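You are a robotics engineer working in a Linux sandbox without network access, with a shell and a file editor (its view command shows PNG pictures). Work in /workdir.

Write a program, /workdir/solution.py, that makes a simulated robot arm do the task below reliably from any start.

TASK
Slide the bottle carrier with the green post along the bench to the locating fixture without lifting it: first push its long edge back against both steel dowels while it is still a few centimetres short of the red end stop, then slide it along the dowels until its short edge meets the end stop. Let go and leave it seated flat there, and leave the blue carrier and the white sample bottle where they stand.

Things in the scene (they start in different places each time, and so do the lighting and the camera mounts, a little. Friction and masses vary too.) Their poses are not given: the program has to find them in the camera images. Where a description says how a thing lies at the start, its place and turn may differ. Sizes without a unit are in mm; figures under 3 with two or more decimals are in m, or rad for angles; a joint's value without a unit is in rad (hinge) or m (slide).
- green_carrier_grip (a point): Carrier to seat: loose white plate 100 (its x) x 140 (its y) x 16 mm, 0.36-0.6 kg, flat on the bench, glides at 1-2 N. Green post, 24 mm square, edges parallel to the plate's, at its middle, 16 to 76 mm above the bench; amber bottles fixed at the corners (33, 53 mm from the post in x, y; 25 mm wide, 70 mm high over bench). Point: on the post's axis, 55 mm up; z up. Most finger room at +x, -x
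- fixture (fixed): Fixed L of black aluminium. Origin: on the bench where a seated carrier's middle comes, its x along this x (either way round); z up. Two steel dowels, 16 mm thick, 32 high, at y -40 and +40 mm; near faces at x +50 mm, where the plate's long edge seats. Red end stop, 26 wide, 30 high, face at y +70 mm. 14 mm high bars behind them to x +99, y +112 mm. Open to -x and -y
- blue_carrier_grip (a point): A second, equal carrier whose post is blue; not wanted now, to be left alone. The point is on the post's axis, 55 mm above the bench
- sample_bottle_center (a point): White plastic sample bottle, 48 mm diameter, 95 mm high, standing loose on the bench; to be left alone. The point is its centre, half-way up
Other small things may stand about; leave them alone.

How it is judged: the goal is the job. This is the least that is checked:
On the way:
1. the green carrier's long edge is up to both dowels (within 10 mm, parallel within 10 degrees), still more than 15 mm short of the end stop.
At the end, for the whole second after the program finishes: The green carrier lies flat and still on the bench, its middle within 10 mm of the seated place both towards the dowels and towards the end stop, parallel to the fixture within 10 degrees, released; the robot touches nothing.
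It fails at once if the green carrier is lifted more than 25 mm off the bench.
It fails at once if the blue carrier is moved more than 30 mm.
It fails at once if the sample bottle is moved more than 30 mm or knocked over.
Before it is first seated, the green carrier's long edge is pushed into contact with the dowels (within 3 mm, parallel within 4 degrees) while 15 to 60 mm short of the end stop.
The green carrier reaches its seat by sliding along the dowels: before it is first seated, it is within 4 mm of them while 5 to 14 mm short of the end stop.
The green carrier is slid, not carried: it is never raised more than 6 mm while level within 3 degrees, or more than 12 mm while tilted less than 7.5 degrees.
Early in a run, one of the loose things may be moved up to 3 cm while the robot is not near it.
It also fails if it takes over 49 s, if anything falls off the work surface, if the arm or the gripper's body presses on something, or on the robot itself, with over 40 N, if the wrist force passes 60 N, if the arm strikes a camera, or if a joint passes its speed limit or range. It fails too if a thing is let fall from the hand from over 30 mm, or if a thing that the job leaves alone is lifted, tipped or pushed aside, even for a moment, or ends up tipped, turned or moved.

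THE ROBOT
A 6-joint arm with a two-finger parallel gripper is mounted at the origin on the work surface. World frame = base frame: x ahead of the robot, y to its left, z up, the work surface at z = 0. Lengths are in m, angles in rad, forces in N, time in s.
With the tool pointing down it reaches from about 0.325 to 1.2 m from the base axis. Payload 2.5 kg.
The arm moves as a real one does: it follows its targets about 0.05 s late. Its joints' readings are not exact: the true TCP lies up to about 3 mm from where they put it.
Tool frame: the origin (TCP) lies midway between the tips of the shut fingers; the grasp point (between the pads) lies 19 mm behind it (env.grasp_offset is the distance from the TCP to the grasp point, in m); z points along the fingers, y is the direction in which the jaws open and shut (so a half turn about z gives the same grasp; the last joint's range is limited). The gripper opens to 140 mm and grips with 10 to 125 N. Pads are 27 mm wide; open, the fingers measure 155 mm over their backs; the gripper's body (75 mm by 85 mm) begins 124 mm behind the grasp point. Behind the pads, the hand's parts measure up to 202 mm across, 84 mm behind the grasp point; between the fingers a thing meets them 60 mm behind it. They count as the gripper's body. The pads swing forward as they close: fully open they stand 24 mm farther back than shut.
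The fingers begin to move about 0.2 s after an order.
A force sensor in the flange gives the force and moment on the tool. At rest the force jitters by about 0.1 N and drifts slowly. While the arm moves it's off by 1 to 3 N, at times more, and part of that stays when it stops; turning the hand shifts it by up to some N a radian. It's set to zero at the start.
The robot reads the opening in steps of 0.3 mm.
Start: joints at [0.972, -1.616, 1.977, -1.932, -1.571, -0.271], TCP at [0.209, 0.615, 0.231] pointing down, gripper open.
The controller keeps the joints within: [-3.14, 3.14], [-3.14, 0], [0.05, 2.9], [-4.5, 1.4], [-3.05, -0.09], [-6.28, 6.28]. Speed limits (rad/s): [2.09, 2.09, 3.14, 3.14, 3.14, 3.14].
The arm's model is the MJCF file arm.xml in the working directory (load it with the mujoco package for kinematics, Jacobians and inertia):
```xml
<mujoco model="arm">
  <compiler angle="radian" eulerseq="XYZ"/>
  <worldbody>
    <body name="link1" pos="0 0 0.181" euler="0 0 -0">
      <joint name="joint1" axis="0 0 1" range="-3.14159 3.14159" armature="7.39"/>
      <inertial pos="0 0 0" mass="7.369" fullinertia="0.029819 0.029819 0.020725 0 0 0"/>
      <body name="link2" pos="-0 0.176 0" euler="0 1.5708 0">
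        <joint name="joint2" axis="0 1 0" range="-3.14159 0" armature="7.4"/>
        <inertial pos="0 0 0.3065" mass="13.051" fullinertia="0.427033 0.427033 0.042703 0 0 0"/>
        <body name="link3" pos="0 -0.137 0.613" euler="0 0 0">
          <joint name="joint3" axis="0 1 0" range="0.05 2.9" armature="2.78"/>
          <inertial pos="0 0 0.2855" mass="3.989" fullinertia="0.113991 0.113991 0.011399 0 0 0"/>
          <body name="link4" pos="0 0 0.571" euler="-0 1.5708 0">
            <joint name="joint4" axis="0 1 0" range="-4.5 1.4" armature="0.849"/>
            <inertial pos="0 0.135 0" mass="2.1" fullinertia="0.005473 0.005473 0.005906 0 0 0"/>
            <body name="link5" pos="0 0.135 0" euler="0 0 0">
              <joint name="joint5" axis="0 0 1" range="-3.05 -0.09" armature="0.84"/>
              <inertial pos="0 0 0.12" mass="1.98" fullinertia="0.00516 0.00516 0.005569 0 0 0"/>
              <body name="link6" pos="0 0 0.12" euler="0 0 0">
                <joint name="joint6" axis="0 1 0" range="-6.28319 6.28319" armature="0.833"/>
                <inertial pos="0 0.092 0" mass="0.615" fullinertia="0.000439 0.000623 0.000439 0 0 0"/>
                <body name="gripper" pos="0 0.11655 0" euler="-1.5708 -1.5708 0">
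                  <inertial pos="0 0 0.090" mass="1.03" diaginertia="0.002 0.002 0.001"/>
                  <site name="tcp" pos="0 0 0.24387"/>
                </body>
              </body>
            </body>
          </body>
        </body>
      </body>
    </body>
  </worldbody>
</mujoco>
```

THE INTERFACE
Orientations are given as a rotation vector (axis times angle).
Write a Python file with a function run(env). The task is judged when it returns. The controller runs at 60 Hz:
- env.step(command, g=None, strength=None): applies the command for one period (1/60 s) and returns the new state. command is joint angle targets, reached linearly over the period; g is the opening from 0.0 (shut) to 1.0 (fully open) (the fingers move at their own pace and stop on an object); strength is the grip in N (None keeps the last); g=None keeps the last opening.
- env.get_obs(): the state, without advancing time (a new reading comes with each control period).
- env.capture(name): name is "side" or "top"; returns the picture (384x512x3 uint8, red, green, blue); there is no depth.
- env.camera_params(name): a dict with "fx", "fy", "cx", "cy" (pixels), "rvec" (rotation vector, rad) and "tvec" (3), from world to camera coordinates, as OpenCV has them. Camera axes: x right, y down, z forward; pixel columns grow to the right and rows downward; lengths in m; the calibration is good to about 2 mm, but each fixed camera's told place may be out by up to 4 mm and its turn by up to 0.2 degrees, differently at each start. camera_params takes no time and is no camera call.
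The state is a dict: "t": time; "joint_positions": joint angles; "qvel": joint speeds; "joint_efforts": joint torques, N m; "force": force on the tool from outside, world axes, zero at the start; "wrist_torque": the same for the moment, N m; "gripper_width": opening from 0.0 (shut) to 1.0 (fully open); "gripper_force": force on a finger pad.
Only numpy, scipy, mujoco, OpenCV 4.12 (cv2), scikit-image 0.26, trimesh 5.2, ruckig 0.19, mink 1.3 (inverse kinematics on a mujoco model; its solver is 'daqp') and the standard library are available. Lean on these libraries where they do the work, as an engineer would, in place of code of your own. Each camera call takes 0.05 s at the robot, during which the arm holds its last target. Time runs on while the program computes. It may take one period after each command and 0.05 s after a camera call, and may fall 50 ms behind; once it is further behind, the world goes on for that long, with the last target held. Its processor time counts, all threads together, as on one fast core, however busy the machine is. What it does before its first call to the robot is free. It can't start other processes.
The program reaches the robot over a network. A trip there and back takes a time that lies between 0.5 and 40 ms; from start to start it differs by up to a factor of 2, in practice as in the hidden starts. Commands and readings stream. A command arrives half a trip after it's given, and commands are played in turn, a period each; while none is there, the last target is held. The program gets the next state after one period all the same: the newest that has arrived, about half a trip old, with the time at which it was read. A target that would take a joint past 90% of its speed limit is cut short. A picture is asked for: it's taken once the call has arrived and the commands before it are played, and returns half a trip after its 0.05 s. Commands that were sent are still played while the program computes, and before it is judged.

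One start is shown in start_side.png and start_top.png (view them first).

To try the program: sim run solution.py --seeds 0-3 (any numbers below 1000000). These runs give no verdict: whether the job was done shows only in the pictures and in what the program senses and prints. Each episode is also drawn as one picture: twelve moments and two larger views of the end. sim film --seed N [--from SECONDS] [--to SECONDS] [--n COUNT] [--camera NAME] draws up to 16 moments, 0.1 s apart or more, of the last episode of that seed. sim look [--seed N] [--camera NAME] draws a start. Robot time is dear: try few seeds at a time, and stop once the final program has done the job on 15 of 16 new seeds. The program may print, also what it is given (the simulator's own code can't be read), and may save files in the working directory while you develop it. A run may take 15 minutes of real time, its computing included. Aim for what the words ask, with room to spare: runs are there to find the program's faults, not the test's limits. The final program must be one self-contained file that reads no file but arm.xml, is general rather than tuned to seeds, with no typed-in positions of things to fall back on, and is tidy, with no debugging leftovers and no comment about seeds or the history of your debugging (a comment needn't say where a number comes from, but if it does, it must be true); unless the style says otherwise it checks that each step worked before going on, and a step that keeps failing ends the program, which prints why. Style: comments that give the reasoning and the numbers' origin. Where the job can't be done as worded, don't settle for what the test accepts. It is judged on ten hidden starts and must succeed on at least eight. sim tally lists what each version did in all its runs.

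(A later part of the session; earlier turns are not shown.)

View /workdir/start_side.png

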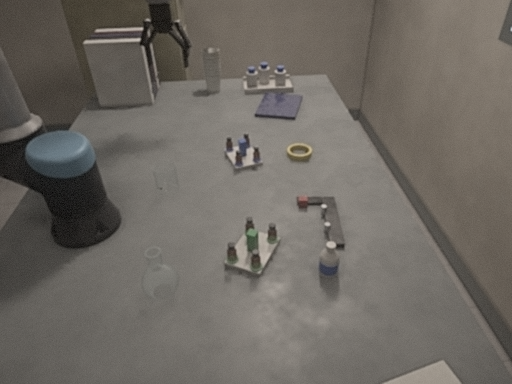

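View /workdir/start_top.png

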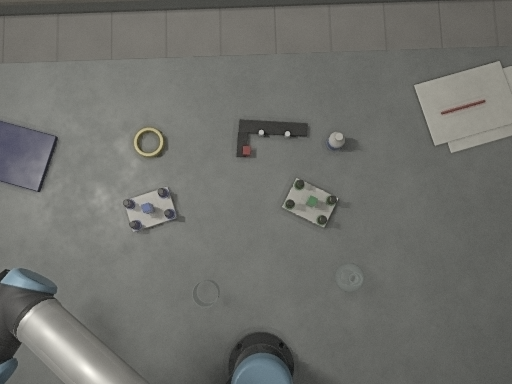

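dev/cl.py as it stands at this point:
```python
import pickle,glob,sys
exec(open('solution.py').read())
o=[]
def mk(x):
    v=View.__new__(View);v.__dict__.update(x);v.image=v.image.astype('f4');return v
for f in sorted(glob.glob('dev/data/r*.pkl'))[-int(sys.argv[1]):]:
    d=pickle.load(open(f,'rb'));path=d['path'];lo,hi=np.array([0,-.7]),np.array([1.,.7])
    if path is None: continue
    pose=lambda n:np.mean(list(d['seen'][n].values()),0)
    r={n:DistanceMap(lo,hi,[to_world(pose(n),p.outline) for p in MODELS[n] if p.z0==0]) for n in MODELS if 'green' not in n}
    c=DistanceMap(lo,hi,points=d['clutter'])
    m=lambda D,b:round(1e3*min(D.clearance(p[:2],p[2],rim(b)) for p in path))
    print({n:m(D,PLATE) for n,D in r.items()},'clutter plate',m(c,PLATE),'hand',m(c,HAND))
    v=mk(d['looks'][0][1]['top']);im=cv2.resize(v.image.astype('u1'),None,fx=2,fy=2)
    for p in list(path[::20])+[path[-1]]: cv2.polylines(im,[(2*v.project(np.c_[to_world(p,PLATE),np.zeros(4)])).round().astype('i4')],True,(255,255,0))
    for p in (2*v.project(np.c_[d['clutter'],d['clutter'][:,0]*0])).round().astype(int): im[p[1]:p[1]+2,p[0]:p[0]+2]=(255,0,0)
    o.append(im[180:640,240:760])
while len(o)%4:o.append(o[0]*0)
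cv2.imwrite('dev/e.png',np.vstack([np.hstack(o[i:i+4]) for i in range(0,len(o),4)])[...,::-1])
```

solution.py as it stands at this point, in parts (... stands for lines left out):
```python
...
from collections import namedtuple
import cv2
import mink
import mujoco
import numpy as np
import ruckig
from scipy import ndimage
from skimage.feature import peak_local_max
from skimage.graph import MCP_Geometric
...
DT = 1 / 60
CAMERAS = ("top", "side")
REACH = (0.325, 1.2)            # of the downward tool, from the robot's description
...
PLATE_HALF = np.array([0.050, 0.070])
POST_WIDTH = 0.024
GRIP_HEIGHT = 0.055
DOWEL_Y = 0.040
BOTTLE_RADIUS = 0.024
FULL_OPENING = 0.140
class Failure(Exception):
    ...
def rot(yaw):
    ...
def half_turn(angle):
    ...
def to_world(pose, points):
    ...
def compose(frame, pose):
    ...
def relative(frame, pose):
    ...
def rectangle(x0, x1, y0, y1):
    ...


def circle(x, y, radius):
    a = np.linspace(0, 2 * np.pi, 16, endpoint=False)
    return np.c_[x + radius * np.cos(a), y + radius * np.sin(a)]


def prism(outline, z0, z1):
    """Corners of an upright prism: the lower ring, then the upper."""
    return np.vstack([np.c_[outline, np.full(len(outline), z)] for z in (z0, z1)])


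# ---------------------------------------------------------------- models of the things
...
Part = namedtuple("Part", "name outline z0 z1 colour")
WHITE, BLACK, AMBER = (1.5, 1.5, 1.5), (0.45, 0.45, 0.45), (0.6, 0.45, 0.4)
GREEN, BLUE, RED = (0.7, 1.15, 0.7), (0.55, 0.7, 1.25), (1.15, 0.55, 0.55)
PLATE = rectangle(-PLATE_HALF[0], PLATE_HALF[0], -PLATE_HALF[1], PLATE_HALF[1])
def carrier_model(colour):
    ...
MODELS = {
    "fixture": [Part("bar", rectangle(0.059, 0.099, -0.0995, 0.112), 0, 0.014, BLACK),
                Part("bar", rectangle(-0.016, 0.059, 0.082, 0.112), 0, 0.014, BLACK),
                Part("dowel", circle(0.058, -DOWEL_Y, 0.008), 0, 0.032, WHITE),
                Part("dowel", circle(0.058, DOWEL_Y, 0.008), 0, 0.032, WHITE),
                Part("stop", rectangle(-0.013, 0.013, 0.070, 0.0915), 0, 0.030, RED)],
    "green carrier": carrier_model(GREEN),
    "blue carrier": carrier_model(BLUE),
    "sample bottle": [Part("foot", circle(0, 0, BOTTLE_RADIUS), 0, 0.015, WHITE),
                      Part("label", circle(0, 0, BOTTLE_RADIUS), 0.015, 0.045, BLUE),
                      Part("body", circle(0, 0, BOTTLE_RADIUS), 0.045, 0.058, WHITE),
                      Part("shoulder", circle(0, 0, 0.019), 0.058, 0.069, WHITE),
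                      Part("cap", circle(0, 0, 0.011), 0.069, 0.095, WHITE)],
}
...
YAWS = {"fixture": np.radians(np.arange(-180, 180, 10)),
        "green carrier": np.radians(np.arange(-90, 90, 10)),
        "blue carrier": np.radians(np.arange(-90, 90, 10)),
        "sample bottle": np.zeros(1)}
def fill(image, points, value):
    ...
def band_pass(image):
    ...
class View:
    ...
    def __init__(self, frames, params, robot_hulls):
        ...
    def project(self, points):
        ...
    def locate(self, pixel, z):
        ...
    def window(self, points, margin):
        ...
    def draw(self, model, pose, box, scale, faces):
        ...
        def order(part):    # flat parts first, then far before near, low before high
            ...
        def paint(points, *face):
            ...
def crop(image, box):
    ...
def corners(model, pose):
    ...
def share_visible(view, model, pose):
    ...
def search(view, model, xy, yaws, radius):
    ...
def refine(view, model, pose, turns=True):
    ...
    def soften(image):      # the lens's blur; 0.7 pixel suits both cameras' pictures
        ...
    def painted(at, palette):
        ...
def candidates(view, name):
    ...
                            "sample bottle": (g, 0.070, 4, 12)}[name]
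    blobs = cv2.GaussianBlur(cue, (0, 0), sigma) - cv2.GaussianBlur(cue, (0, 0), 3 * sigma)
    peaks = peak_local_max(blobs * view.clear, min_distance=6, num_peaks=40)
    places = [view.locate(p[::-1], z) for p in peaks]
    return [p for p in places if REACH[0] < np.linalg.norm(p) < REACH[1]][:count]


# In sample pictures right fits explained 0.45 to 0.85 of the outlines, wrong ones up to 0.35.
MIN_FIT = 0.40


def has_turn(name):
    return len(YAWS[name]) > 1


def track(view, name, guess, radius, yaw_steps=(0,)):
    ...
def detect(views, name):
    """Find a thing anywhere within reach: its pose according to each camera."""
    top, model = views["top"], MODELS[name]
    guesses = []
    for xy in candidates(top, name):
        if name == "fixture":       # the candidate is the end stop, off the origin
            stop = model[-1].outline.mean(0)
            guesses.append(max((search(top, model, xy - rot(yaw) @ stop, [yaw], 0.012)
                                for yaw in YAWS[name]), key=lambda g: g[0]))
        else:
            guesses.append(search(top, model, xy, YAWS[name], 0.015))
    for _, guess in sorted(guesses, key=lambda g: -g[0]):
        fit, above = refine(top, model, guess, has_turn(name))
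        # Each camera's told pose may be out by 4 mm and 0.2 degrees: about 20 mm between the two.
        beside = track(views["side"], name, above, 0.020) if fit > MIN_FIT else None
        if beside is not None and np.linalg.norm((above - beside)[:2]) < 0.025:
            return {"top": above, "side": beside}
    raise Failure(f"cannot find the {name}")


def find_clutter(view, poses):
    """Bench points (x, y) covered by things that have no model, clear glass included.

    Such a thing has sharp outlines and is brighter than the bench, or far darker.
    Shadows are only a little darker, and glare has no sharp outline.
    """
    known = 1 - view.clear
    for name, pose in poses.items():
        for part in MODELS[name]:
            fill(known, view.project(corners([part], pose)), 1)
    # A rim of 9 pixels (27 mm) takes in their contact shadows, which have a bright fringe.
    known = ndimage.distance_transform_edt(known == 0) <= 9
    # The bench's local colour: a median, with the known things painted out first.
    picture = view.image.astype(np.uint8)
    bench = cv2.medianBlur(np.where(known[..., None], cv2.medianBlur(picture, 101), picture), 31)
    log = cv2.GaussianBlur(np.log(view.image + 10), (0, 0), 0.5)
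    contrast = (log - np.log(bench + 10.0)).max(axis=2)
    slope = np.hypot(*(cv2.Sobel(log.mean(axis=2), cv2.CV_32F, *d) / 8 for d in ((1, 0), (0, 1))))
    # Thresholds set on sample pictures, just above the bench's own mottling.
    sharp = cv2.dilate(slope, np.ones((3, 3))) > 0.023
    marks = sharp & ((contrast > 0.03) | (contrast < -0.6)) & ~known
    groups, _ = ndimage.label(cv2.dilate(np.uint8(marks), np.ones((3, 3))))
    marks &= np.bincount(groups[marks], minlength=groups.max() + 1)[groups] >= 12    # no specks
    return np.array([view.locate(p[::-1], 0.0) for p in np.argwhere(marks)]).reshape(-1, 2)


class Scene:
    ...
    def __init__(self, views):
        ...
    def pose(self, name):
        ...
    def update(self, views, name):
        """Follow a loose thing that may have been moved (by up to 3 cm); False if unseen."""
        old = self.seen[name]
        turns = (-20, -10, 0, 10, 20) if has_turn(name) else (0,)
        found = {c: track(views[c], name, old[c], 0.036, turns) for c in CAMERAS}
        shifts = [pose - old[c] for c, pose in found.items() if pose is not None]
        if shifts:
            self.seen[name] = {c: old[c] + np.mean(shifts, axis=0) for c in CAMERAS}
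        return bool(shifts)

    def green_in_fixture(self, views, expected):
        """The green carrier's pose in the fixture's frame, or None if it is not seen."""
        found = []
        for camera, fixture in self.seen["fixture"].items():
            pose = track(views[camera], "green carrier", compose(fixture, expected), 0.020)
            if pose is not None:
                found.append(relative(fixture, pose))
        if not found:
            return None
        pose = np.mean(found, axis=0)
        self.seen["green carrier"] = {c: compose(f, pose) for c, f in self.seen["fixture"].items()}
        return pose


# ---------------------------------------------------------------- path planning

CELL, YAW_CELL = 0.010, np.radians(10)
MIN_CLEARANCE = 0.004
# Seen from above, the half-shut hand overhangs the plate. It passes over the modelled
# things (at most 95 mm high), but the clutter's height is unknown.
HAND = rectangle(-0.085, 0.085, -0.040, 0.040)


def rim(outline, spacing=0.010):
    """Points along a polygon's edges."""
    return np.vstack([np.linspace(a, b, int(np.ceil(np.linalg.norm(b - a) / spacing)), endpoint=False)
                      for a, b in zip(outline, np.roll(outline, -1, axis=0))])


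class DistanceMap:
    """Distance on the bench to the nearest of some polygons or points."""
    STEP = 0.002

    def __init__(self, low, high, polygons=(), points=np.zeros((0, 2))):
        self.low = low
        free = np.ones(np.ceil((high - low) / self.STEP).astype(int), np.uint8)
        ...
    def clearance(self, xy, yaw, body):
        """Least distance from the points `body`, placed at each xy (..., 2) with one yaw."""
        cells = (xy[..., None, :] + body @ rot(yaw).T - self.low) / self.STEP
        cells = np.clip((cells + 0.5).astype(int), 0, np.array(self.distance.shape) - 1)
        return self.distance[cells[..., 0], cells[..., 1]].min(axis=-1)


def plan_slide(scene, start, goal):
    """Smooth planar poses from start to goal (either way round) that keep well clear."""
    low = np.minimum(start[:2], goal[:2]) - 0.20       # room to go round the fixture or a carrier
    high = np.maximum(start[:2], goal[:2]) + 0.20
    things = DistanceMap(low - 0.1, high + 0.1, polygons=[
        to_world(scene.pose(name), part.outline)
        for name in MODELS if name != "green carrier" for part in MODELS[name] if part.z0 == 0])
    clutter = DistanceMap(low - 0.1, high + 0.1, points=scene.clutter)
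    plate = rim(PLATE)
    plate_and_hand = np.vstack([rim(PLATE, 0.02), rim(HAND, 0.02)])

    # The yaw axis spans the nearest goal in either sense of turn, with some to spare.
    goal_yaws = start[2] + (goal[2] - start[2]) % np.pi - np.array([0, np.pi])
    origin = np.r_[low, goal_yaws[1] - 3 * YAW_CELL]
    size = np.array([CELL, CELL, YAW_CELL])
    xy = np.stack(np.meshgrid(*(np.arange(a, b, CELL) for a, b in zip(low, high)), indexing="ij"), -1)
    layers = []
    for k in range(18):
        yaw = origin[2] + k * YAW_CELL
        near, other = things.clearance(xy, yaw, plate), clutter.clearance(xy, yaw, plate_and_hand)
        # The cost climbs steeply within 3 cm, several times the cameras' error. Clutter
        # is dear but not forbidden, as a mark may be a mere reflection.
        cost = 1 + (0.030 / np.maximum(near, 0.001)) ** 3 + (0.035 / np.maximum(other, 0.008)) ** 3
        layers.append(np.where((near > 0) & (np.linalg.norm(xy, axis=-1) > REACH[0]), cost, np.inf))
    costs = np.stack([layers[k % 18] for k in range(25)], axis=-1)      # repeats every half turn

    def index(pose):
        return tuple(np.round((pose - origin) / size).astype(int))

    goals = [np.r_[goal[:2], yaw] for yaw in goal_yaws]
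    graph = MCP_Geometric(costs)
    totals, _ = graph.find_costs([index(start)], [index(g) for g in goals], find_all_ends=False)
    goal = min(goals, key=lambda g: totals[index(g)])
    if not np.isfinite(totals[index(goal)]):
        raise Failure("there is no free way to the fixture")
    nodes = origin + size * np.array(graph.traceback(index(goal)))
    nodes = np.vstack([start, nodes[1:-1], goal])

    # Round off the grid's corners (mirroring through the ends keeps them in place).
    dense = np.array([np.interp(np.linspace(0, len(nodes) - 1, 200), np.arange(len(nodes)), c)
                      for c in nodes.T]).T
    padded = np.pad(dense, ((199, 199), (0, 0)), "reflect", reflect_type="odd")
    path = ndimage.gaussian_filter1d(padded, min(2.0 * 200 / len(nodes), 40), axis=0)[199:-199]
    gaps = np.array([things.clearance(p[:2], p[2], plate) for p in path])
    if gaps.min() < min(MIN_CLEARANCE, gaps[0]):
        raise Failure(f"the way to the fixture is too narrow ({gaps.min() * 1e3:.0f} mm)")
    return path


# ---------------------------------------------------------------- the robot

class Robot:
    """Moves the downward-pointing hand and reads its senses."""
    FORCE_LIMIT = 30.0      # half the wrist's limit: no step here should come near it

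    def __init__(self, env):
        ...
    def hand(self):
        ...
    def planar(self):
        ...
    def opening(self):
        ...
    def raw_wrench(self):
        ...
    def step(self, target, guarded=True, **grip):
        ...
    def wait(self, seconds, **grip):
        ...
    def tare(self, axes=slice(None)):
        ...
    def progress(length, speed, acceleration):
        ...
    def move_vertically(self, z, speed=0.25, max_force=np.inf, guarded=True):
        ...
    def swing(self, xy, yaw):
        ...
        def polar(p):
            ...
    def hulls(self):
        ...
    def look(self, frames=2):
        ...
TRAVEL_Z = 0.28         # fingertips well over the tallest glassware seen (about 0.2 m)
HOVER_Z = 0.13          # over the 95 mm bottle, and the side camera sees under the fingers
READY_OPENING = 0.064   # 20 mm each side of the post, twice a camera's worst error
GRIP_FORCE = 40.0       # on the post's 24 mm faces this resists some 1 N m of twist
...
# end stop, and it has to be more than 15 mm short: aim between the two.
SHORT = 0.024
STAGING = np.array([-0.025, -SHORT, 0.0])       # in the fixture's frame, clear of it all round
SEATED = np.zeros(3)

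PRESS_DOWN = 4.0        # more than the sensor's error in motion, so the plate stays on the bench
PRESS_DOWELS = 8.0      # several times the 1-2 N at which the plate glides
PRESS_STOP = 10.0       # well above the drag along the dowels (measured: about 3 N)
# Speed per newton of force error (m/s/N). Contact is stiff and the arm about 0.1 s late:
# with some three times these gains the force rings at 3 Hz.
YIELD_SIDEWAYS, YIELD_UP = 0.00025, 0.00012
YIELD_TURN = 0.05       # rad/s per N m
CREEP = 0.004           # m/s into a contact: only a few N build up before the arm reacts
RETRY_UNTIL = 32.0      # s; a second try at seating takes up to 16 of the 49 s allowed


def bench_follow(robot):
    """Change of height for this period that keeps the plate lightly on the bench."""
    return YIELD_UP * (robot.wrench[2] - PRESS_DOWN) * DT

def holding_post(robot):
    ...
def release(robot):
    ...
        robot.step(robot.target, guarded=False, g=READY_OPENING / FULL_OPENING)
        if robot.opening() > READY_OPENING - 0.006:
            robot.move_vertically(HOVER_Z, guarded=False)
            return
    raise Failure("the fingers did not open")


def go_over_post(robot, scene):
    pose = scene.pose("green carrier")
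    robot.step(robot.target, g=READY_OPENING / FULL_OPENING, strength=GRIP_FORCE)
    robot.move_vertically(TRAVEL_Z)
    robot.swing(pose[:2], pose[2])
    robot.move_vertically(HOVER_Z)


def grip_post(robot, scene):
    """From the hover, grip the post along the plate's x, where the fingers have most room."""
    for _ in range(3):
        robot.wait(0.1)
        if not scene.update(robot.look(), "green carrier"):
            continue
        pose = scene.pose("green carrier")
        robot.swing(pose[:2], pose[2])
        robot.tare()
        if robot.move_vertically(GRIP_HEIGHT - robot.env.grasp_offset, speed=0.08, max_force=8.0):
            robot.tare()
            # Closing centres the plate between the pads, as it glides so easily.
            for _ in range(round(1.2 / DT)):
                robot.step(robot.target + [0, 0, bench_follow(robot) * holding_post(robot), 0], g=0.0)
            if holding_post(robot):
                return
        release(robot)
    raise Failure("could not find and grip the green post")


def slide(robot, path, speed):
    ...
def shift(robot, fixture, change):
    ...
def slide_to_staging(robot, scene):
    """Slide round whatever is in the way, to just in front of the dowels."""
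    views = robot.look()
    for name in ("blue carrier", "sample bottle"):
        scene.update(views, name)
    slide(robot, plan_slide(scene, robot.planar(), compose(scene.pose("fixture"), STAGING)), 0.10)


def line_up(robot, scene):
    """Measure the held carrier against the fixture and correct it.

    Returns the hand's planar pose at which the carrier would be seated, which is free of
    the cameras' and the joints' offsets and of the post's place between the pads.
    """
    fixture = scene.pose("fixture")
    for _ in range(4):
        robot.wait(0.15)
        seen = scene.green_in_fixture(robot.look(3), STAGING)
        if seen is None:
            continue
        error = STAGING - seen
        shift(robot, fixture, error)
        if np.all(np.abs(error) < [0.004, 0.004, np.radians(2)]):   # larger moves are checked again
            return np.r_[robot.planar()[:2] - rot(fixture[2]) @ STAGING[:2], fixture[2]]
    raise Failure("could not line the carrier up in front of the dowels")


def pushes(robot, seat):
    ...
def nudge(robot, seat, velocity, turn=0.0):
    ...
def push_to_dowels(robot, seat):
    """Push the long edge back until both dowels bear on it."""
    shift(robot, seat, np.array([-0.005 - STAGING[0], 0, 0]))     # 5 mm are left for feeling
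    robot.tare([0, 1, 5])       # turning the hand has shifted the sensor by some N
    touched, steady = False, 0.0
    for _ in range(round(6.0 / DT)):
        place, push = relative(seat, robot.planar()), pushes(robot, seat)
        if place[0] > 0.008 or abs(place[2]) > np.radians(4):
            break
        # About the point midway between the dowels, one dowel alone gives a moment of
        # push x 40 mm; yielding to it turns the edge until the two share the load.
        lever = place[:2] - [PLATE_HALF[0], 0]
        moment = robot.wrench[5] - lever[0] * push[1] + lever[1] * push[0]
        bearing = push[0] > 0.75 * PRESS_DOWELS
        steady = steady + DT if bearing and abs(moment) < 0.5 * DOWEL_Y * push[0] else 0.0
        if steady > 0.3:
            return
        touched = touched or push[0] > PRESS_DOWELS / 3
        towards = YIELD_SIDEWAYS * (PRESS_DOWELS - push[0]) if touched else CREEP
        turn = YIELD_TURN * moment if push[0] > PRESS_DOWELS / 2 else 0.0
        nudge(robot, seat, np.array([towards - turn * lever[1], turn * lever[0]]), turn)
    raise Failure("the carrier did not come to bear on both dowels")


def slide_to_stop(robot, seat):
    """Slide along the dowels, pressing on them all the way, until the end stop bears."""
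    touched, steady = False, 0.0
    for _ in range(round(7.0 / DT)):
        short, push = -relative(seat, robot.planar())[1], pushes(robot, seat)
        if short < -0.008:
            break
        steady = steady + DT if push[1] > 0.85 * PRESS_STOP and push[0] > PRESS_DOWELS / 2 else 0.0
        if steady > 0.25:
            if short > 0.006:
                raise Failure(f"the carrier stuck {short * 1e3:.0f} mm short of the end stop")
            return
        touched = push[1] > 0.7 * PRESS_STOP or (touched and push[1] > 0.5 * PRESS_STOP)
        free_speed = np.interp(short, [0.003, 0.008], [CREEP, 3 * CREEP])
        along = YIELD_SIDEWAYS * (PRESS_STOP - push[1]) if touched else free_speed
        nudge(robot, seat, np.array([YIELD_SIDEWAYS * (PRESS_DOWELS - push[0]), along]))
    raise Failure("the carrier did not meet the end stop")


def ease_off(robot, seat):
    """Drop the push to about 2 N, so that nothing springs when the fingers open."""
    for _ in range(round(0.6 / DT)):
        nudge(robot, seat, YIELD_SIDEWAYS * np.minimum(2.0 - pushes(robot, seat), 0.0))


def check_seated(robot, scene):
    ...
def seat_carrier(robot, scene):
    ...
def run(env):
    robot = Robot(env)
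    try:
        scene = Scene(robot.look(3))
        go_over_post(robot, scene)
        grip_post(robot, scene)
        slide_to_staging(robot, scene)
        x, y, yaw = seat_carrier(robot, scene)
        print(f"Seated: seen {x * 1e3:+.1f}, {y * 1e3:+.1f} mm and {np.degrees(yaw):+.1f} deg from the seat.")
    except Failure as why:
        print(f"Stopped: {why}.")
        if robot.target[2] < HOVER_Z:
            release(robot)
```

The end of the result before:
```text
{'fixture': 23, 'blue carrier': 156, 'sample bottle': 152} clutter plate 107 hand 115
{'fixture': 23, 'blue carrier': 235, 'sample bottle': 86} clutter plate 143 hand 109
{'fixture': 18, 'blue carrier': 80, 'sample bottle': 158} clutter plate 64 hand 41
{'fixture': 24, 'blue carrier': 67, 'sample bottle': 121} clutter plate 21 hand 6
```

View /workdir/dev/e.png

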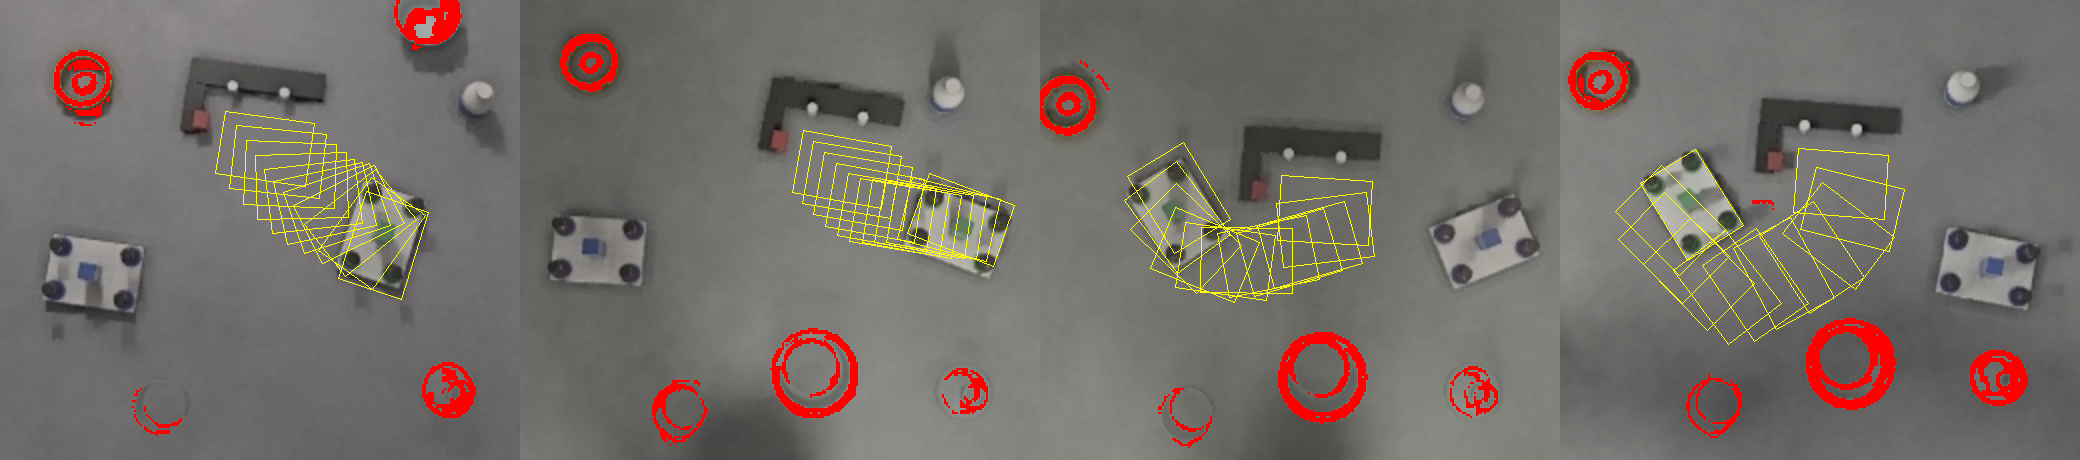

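```bash
cd /workdir; python3 - <<'E'
s=open('dev/p2.py').read()
s=s.replace('''    known = ndimage.distance_transform_edt(known == 0) <= 9
''','''    from_known = ndimage.distance_transform_edt(known == 0)
    known = from_known <= 9
''')
s=s.replace('''    marks = sharp & ((contrast > 0.03) | (contrast < -0.6)) & ~known
''','''    # The known things' cast shadows (up to 35 pixels long) are fringed too, the more so the darker.
    fringe = 0.8 * np.maximum(-cv2.erode(contrast, np.ones((9, 9))), 0) * (from_known < 35)
    marks = sharp & ((contrast > 0.03 + fringe) | (contrast < -0.6)) & ~known
''')
s=s.replace("explained 0.45 to 0.85 of the outlines, wrong ones up to 0.35","explained 0.5 to 0.85 of the outlines, wrong ones about 0.3 at most")
s=s.replace("# In sample pictures right fits explained 0.5 to 0.85 of the outlines, wrong ones about 0.3 at most.","# In sample pictures right fits explained about 0.5 to 0.85 of the outlines, wrong ones mostly under 0.3.")
open('dev/p2.py','w').write(s)
s=open('dev/p3.py').read()
s=s.replace('''            # Closing centres the plate between the pads, as it glides so easily.
            for _ in range(round(1.2 / DT)):
                robot.step(robot.target + [0, 0, bench_follow(robot) * holding_post(robot), 0], g=0.0)
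''','''            # Close at 40 mm/s, as the fingers' own pace would knock the post. The plate
            # glides so easily that this centres it between the pads.
            for t in np.arange(0, 1.9, DT):
                robot.step(robot.target + [0, 0, bench_follow(robot) * holding_post(robot), 0],
                           g=max(READY_OPENING - 0.040 * t, 0.0) / FULL_OPENING)
''')
s=s.replace("PRESS_STOP = 10.0       # well above the drag along the dowels (measured: about 3 N)","PRESS_STOP = 14.0       # well above the drag along the dowels (measured: 3 to 5 N)")
s=s.replace("touched = push[1] > 0.7 * PRESS_STOP or (touched and push[1] > 0.5 * PRESS_STOP)","touched = push[1] > 0.6 * PRESS_STOP")
s=s.replace("    touched, steady = False, 0.0\n    for _ in range(round(7.0","    steady = 0.0\n    for _ in range(round(7.0")
s=s.replace("round(0.6 / DT)):\n        nudge","round(0.8 / DT)):\n        nudge")
open('dev/p3.py','w').write(s)
E
cat dev/p1.py dev/p2.py dev/p3.py > solution.py; cat solution.py dev/h.py > dev/try.py
sed -i '/^rng=/,$d' dev/t3.py; OMP_NUM_THREADS=1 python3 dev/t3.py >/dev/null; cp dev/e.png dev/e1.png
sim run dev/try.py --seeds 12-15; python3 dev/plot.py 4; python3 dev/cl.py 4
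```

View /workdir/dev/e1.png

View /workdir/dev/plot.png

```text
seed 12: ran (32.25 s, 2.05 s of it while the program computed)
  peaks (forces smoothed over 0.04 s; joint_speed as a share of its limit): {'wrist_N': 17.43, 'joint_speed': 0.37}
  printed:
      update t=6.7 green carrier True [-13.16   8.96  -0.08]
       staging seen [-27.49 -20.42   0.35] vis [0.02, 0.69]
       push_to_dowels [  0.8  -23.75  -0.69] [6.57 1.07]
       slide_to_stop [ 1.12  2.37 -0.72] [ 7.92 12.74]
       travel along dowels 26.1
    Seated: seen +0.3, +0.4 mm and -0.0 deg from the seat.
      done t=26.8 grip_p@6.0 slide_@11.1 plan_s@11.6 line_u@15.0 push_t@16.2 slide_@20.2 ease_o@24.0 releas@24.8
      clear view top [-0.1 -0.7  0.1] [array([-0.21,  0.21]), array([ 0.01, -0.04])]
      clear view side [0.19 0.13 0.08] [array([-0.15, -0.08]), array([0.07, 0.02])]
seed 13: ran (31.95 s, 1.79 s of it while the program computed)
  peaks (forces smoothed over 0.04 s; joint_speed as a share of its limit): {'wrist_N': 17.22, 'joint_speed': 0.43}
  printed:
      update t=6.6 green carrier True [ -6.2  -27.    -0.01]
       staging seen [-23.86 -24.32   0.08] vis [0.0, 0.68]
       push_to_dowels [  0.91 -23.62  -0.58] [6.88 1.45]
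       slide_to_stop [ 1.22  0.3  -0.61] [ 8.12 12.85]
       travel along dowels 23.9
    Seated: seen -0.1, +0.3 mm and -0.1 deg from the seat.
      done t=26.0 grip_p@6.0 slide_@11.1 plan_s@11.5 line_u@14.8 push_t@15.8 slide_@19.8 ease_o@23.1 releas@23.9
      clear view top [-0.22  0.05 -0.03] [array([-0.01,  0.03]), array([ 0.08, -0.13])]
      clear view side [-0.1   0.13 -0.18] [array([-0.01, -0.02]), array([-0.05, -0.02])]
seed 14: ran (32.17 s, 1.89 s of it while the program computed)
  peaks (forces smoothed over 0.04 s; joint_speed as a share of its limit): {'wrist_N': 16.84, 'joint_speed': 0.37}
  printed:
      update t=5.5 green carrier True [21.07 -8.8   0.06]
       staging seen [-27.55 -20.51   0.64] vis [0.0, 0.69]
       push_to_dowels [  0.11 -24.24  -0.45] [6.61 0.69]
       slide_to_stop [ 0.4  -2.97 -0.47] [ 8.21 12.83]
       travel along dowels 21.3
    Seated: seen -0.0, -1.9 mm and +0.1 deg from the seat.
      done t=26.5 grip_p@4.9 slide_@10.0 plan_s@10.4 line_u@16.4 push_t@17.7 slide_@21.1 ease_o@23.6 releas@24.4
      clear view top [ 0.03 -0.38 -0.13] [array([-0.03,  0.03]), array([0.05, 0.01])]
      clear view side [-0.1  -1.86  0.13] [array([ 0.03, -0.02]), array([ 0.01, -0.08])]
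seed 15: ran (31.82 s, 1.72 s of it while the program computed)
  peaks (forces smoothed over 0.04 s; joint_speed as a share of its limit): {'wrist_N': 16.79, 'joint_speed': 0.45}
  printed:
       staging seen [-26.27 -24.88   0.69] vis [0.0, 0.7]
       push_to_dowels [  1.17 -24.17  -0.58] [6.71 0.7 ]
       slide_to_stop [ 1.43 -0.9  -0.61] [ 8.13 12.65]
       travel along dowels 23.3
    Seated: seen +0.2, -0.7 mm and +0.3 deg from the seat.
      done t=25.7 grip_p@5.2 slide_@9.8 plan_s@10.2 line_u@15.0 push_t@16.2 slide_@19.7 ease_o@22.8 releas@23.6
      clear view top [ 0.07 -0.19  0.05] [array([-0.,  0.]), array([-0.  , -0.03])]
      clear view side [ 0.17 -0.85  0.28] [array([0.  , 0.02]), array([-0.  , -0.03])]
seed 12 drawn, picture: /workdir/pics/film_22_12.png
seed 13 drawn, picture: /workdir/pics/film_22_13.png
seed 14 drawn, picture: /workdir/pics/film_22_14.png
seed 15 drawn, picture: /workdir/pics/film_22_15.png
4 run
{'fixture': 23, 'blue carrier': 260, 'sample bottle': 80} clutter plate 231 hand 207
{'fixture': 24, 'blue carrier': 109, 'sample bottle': 271} clutter plate 80 hand 60
{'fixture': 24, 'blue carrier': 58, 'sample bottle': 127} clutter plate 61 hand 26
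{'fixture': 23, 'blue carrier': 24, 'sample bottle': 110} clutter plate 106 hand 70
```

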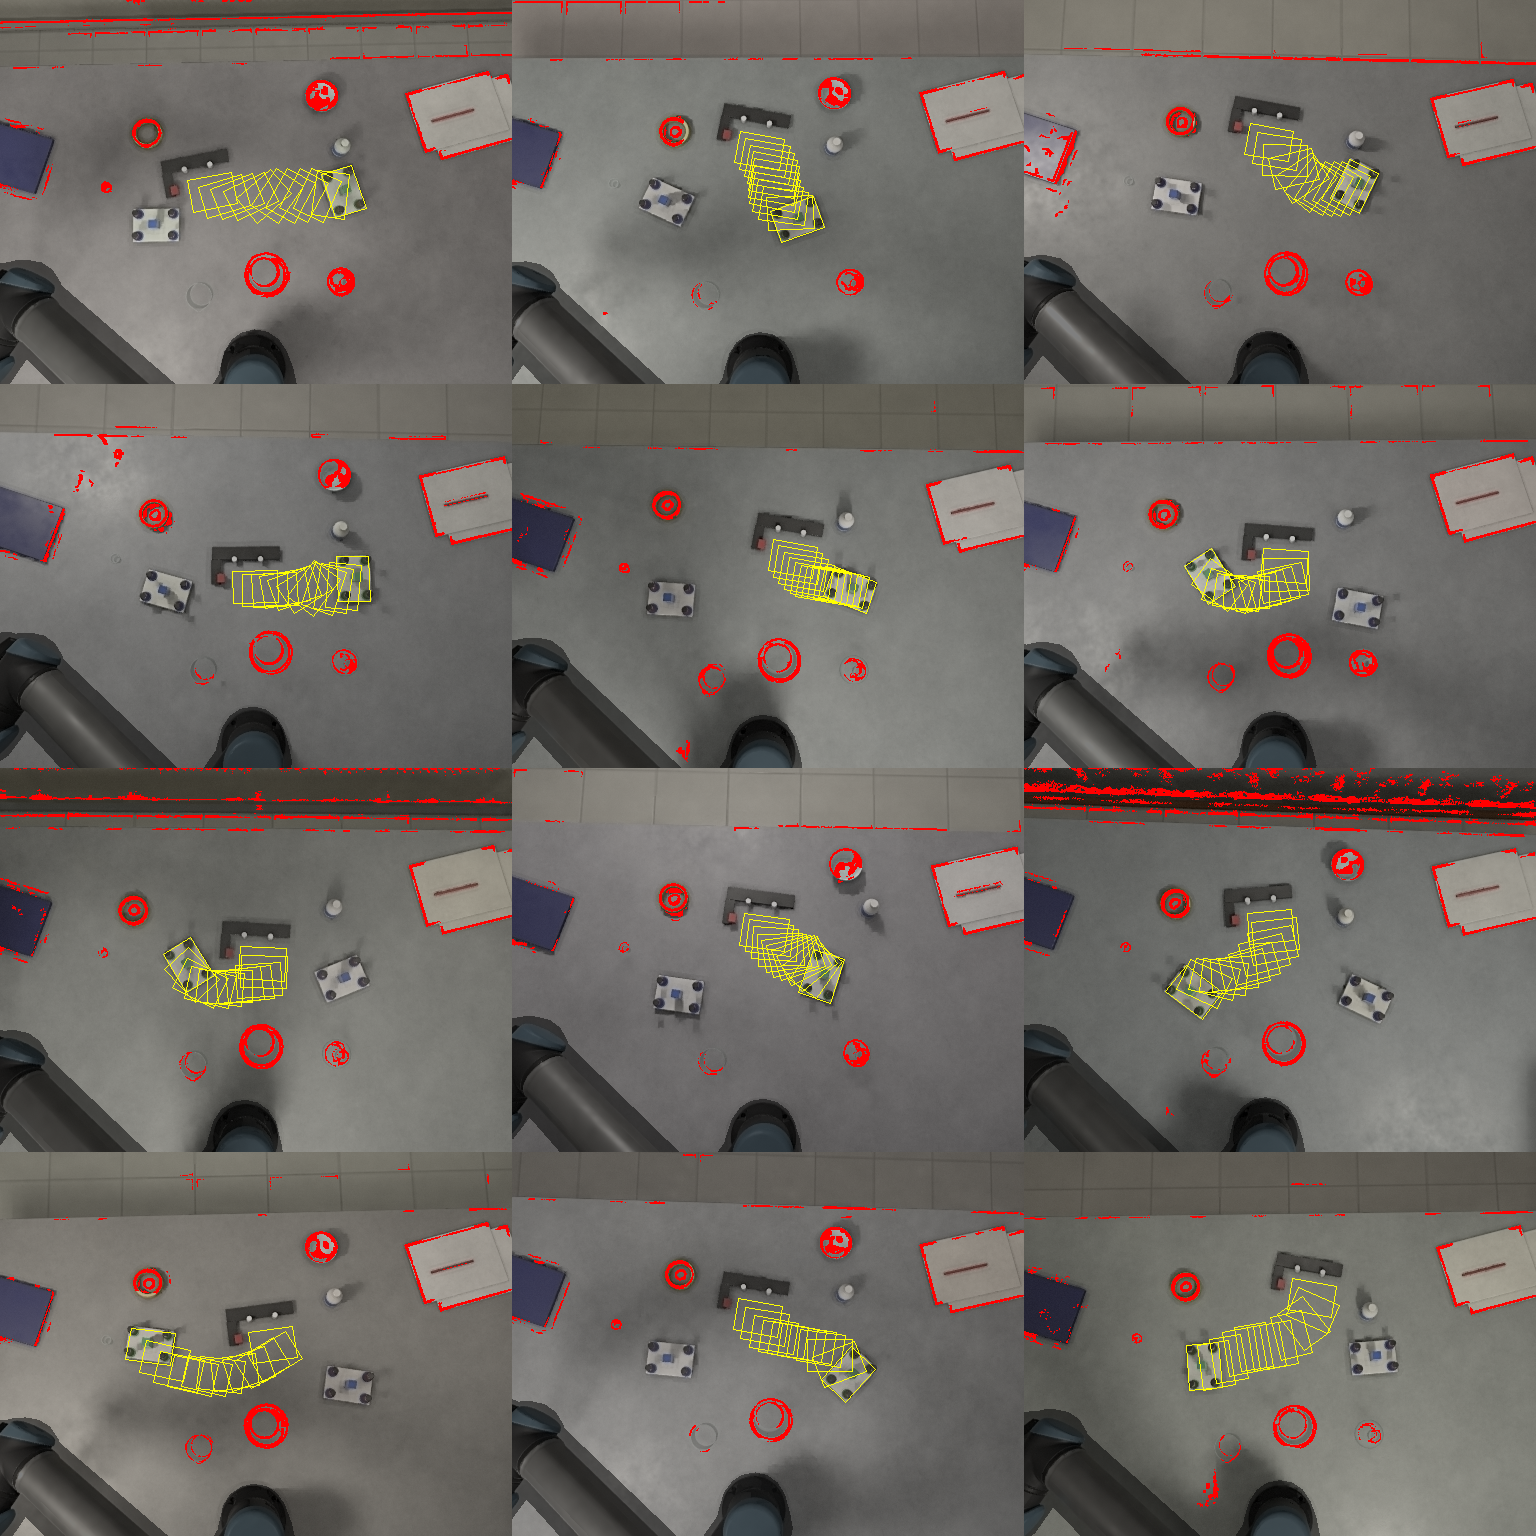

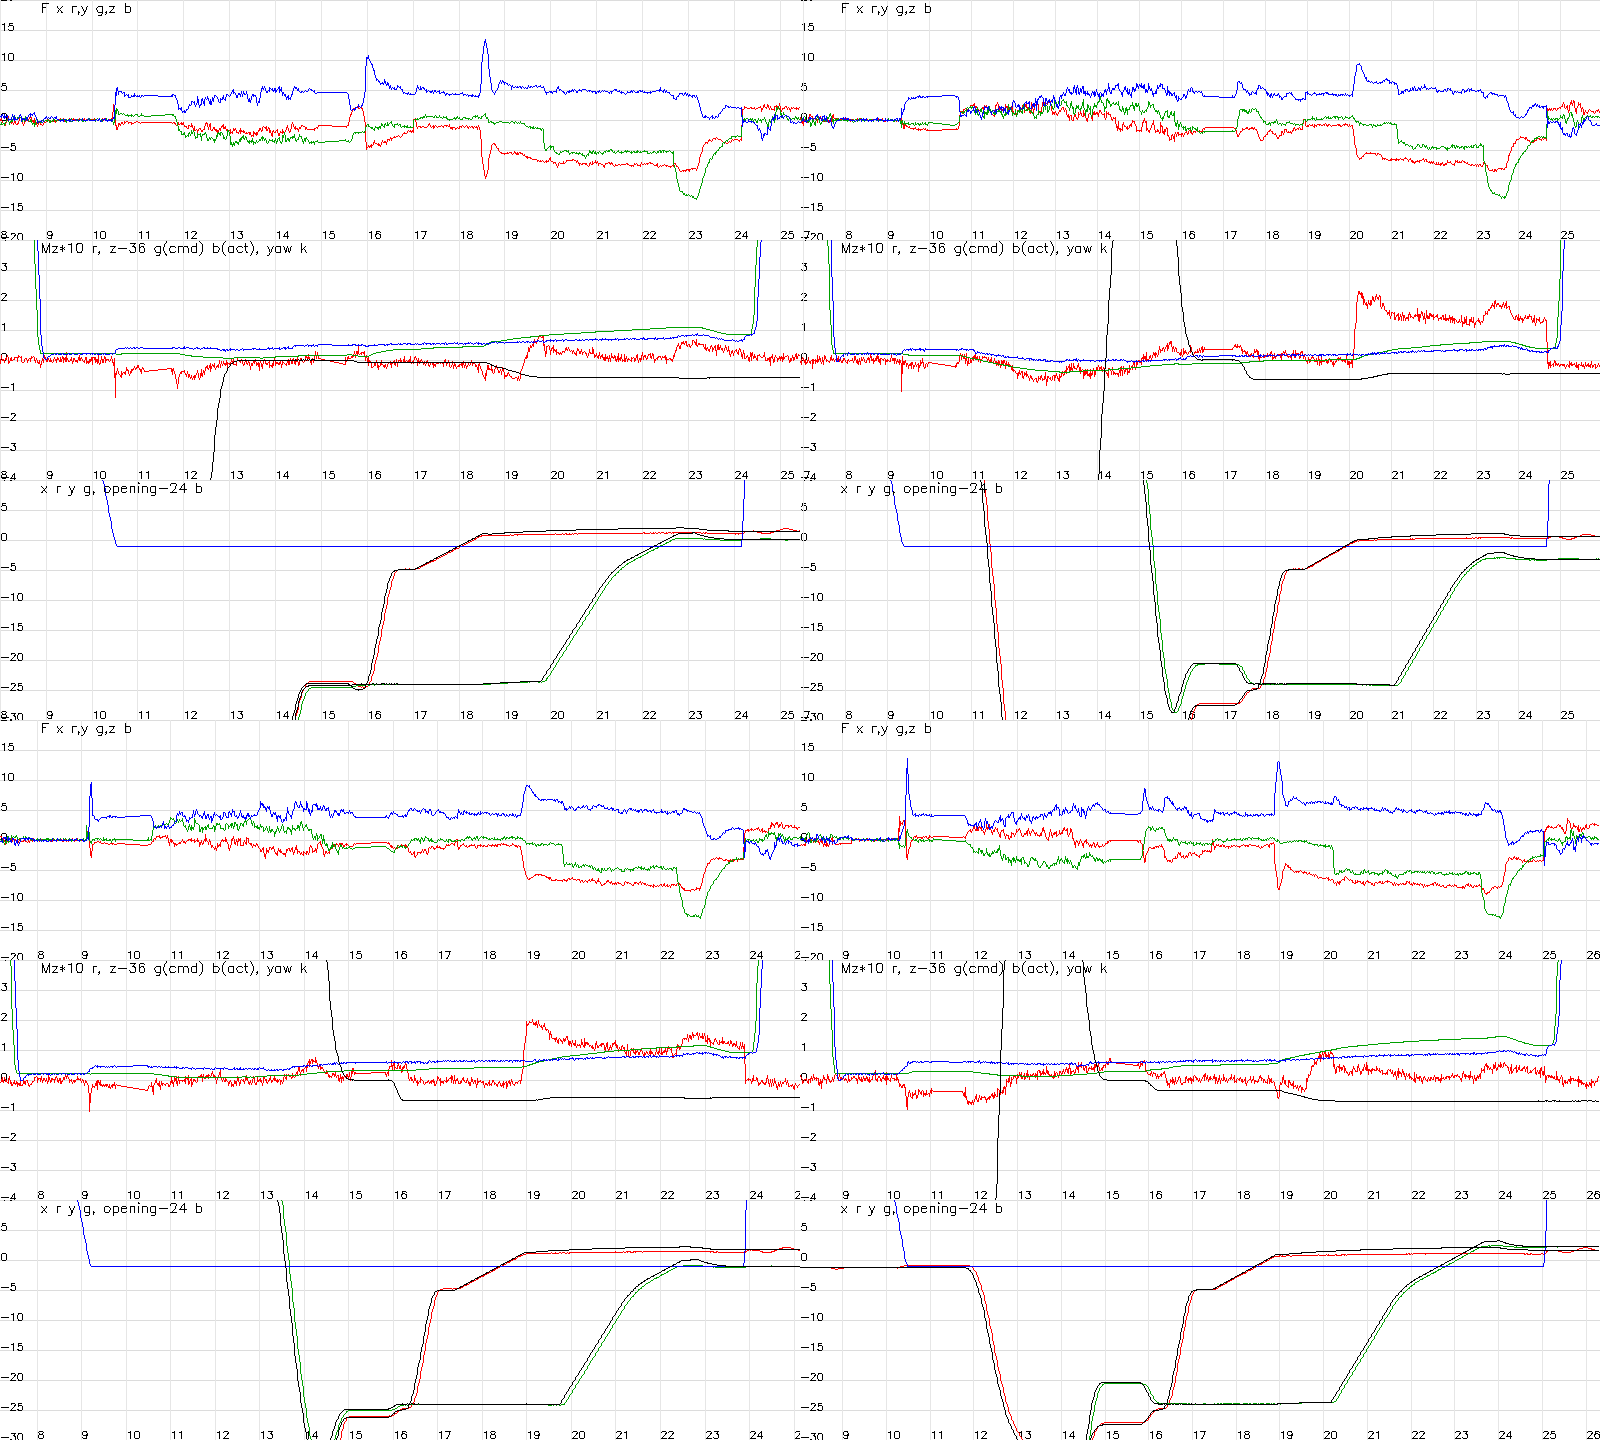

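```bash
cd /workdir; python3 - <<'E'
s=open('dev/p2.py').read()
s=s.replace('''MIN_FIT = 0.40
''','''MIN_FIT, SURE_FIT = 0.40, 0.50
LEFT_ALONE = ("blue carrier", "sample bottle")
MAY_MOVE = 0.030        # how far a loose thing may be moved early in a run
''')
s=s.replace('''    for _, guess in sorted(guesses, key=lambda g: -g[0]):
''','''    from_above = []
    for _, guess in sorted(guesses, key=lambda g: -g[0]):
''').replace('''            return {"top": above, "side": beside}
''','''            return {"top": above, "side": beside}
        if fit > SURE_FIT:
            from_above.append(above)
    if from_above and name in LEFT_ALONE:       # hidden from the side; one camera does for avoiding it
        return {camera: from_above[0] for camera in CAMERAS}
''')
s=s.replace("may have been moved (by up to 3 cm); False","may have been moved; False").replace("old[c], 0.036, turns)","old[c], 1.2 * MAY_MOVE, turns)")
s=s.replace('''    def green_in_fixture(''','''    def footprint(self, name):
        """The outlines with which a thing stands on the bench."""
        return [to_world(self.pose(name), part.outline) for part in MODELS[name] if part.z0 == 0]

    def doubt(self, name):
        """Mark as clutter everywhere that a thing now hidden might have been moved to."""
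        self.clutter = np.vstack([self.clutter] + [rim(outline) + move for outline in self.footprint(name)
                                                   for move in circle(0, 0, MAY_MOVE)])

    def green_in_fixture(''')
a=s.index('def rim(');b=s.index('class DistanceMap');rim=s[a:b];s=s[:a]+s[b:]
a=s.index('def plan_slide');b=s.index('    clutter = DistanceMap')
s=s[:a]+'''def plan_slide(scene, start, goal):
    """Smooth planar poses from start to goal (either way round) that keep well clear."""
    # The grid has a node at the start and 0.2 m to spare, to go round the fixture or a
    # carrier. Its yaws span the nearest goal in either sense of turn.
    size = np.array([CELL, CELL, YAW_CELL])
    goal_yaws = start[2] + (goal[2] - start[2]) % np.pi - np.array([0, np.pi])
    origin = np.r_[np.minimum(start[:2], goal[:2]) - 0.20, goal_yaws[1] - 2 * YAW_CELL]
    origin = start - size * np.ceil((start - origin) / size)
    low, high = origin[:2], np.maximum(start[:2], goal[:2]) + 0.20
    things = DistanceMap(low - 0.1, high + 0.1, polygons=[
        outline for name in ("fixture", *LEFT_ALONE) for outline in scene.footprint(name)])
'''+s[b:]
a=s.index('    # The yaw axis spans');b=s.index('    xy = np.stack(np.meshgrid')
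s=s[:a]+s[b:]
a=s.index('    path = ndimage.gaussian_filter1d');b=s.index('# ---------------------------------------------------------------- the robot')
s=s[:a]+'''    for width in (2.0, 0.6):        # in grid cells; less if that would cut a corner too close
        path = ndimage.gaussian_filter1d(padded, min(width * 200 / len(nodes), 40), axis=0)[199:-199]
        gaps = np.array([things.clearance(p[:2], p[2], plate) for p in path])
        if gaps.min() >= min(MIN_CLEARANCE, gaps[0] - DistanceMap.STEP):
            return path
    raise Failure(f"the way to the fixture is too narrow ({gaps.min() * 1e3:.0f} mm)")


'''+s[b:]
s=s.replace("MIN_CLEARANCE = 0.004","MIN_CLEARANCE = 0.006       # about the error of the two cameras' mean")
s=s.replace("fringe = 0.8 *","fringe = 0.5 *")
open('dev/p2.py','w').write(s)
s=open('dev/p1.py').read()
s=s.replace('def prism(',rim+'def prism(')
open('dev/p1.py','w').write(s)
s=open('dev/p3.py').read()
s=s.replace('''    for name in ("blue carrier", "sample bottle"):
        scene.update(views, name)
''','''    for name in LEFT_ALONE:
        if not scene.update(views, name):
            scene.doubt(name)
''')
s=s.replace('''    for _ in range(3):
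        robot.wait(0.1)
''','''    for _ in range(4):
        robot.wait(0.1)
''').replace('''        pose = scene.pose("green carrier")
        robot.swing(pose[:2], pose[2])
        robot.tare()
''','''        pose = scene.pose("green carrier")
        moved = np.linalg.norm(pose[:2] - robot.target[:2]) > 0.005
        robot.swing(pose[:2], pose[2])
        if moved:       # make sure that it has come to rest
            continue
        robot.tare()
''')
s=s.replace('''def go_over_post(robot, scene):
''','''def survey(robot):
    """Find everything from the start pose, where the arm hides nothing that matters."""
    for last_try in (False, False, True):
        try:
            return Scene(robot.look(3))
        except Failure:
            if last_try:
                raise


def go_over_post(robot, scene):
''').replace("        scene = Scene(robot.look(3))\n        go_","        scene = survey(robot)\n        go_")
s=s.replace("RETRY_UNTIL = 32.0      # s; a second try at seating takes up to 16 of the 49 s allowed","RETRY_UNTIL = 30.0      # s; a second try at seating takes about 17 of the 49 s allowed")
s=s.replace("(measured: 3 to 5 N)","(measured: 3 to 6 N)")
open('dev/p3.py','w').write(s)
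E
cat dev/p1.py dev/p2.py dev/p3.py > solution.py; cat solution.py dev/h.py > dev/try.py
cat > dev/t7.py <<'E'
import pickle,glob,time
exec(open('solution.py').read())
rng=np.random.default_rng(1);n=0;res=[]
lo,hi=np.array([0,-.7]),np.array([1.,.7])
while n<150:
    s=Scene.__new__(Scene);side=rng.choice([-1,1])
    P={'fixture':[rng.uniform(.48,.72),rng.uniform(-.12,.17),rng.uniform(-.25,.25)],'green carrier':[rng.uniform(.38,.58),side*rng.uniform(.1,.34),rng.uniform(-3,3)],
       'blue carrier':[rng.uniform(.38,.52),-side*rng.uniform(.22,.32),rng.uniform(-.5,.5)],'sample bottle':[rng.uniform(.6,.7),rng.uniform(-.32,-.2),0]}
    s.seen={k:{c:np.array(v) for c in CAMERAS} for k,v in P.items()};s.clutter=np.zeros((0,2))
    D=DistanceMap(lo,hi,[o for k in('fixture',*LEFT_ALONE) for o in s.footprint(k)]);L=DistanceMap(lo,hi,[o for k in LEFT_ALONE for o in s.footprint(k)])
    g=s.pose('green carrier');goal=compose(s.pose('fixture'),STAGING);full=np.vstack([rim(PLATE*k) for k in(1,.6,.3)])
    c0=D.clearance(g[:2],g[2],full)
    if not .005<c0<.03 or L.clearance(goal[:2],goal[2],full)<.012: continue
    n+=1
    if n%10==0: s.doubt('blue carrier')
    try:
        p=plan_slide(s,g,goal);res.append((c0,min(D.clearance(q[:2],q[2],rim(PLATE)) for q in p),np.abs(p[0]-g).max(),np.abs(relative(goal,p[-1])).max()))
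    except Failure as e: print(e,round(c0*1e3),P)
res=np.array(res);print(len(res),'worst loss mm',np.sort(np.minimum(res[:,0],.012)-res[:,1])[-5:]*1e3,res[:,2:].max(0))
E
export OMP_NUM_THREADS=1; python3 dev/t7.py; python3 dev/t3.py >/dev/null
```

View /workdir/dev/e.png

```text
150 worst loss mm [0.         0.         0.8000005  1.21240028 3.60620011] [8.88178420e-16 1.33226763e-15]
```

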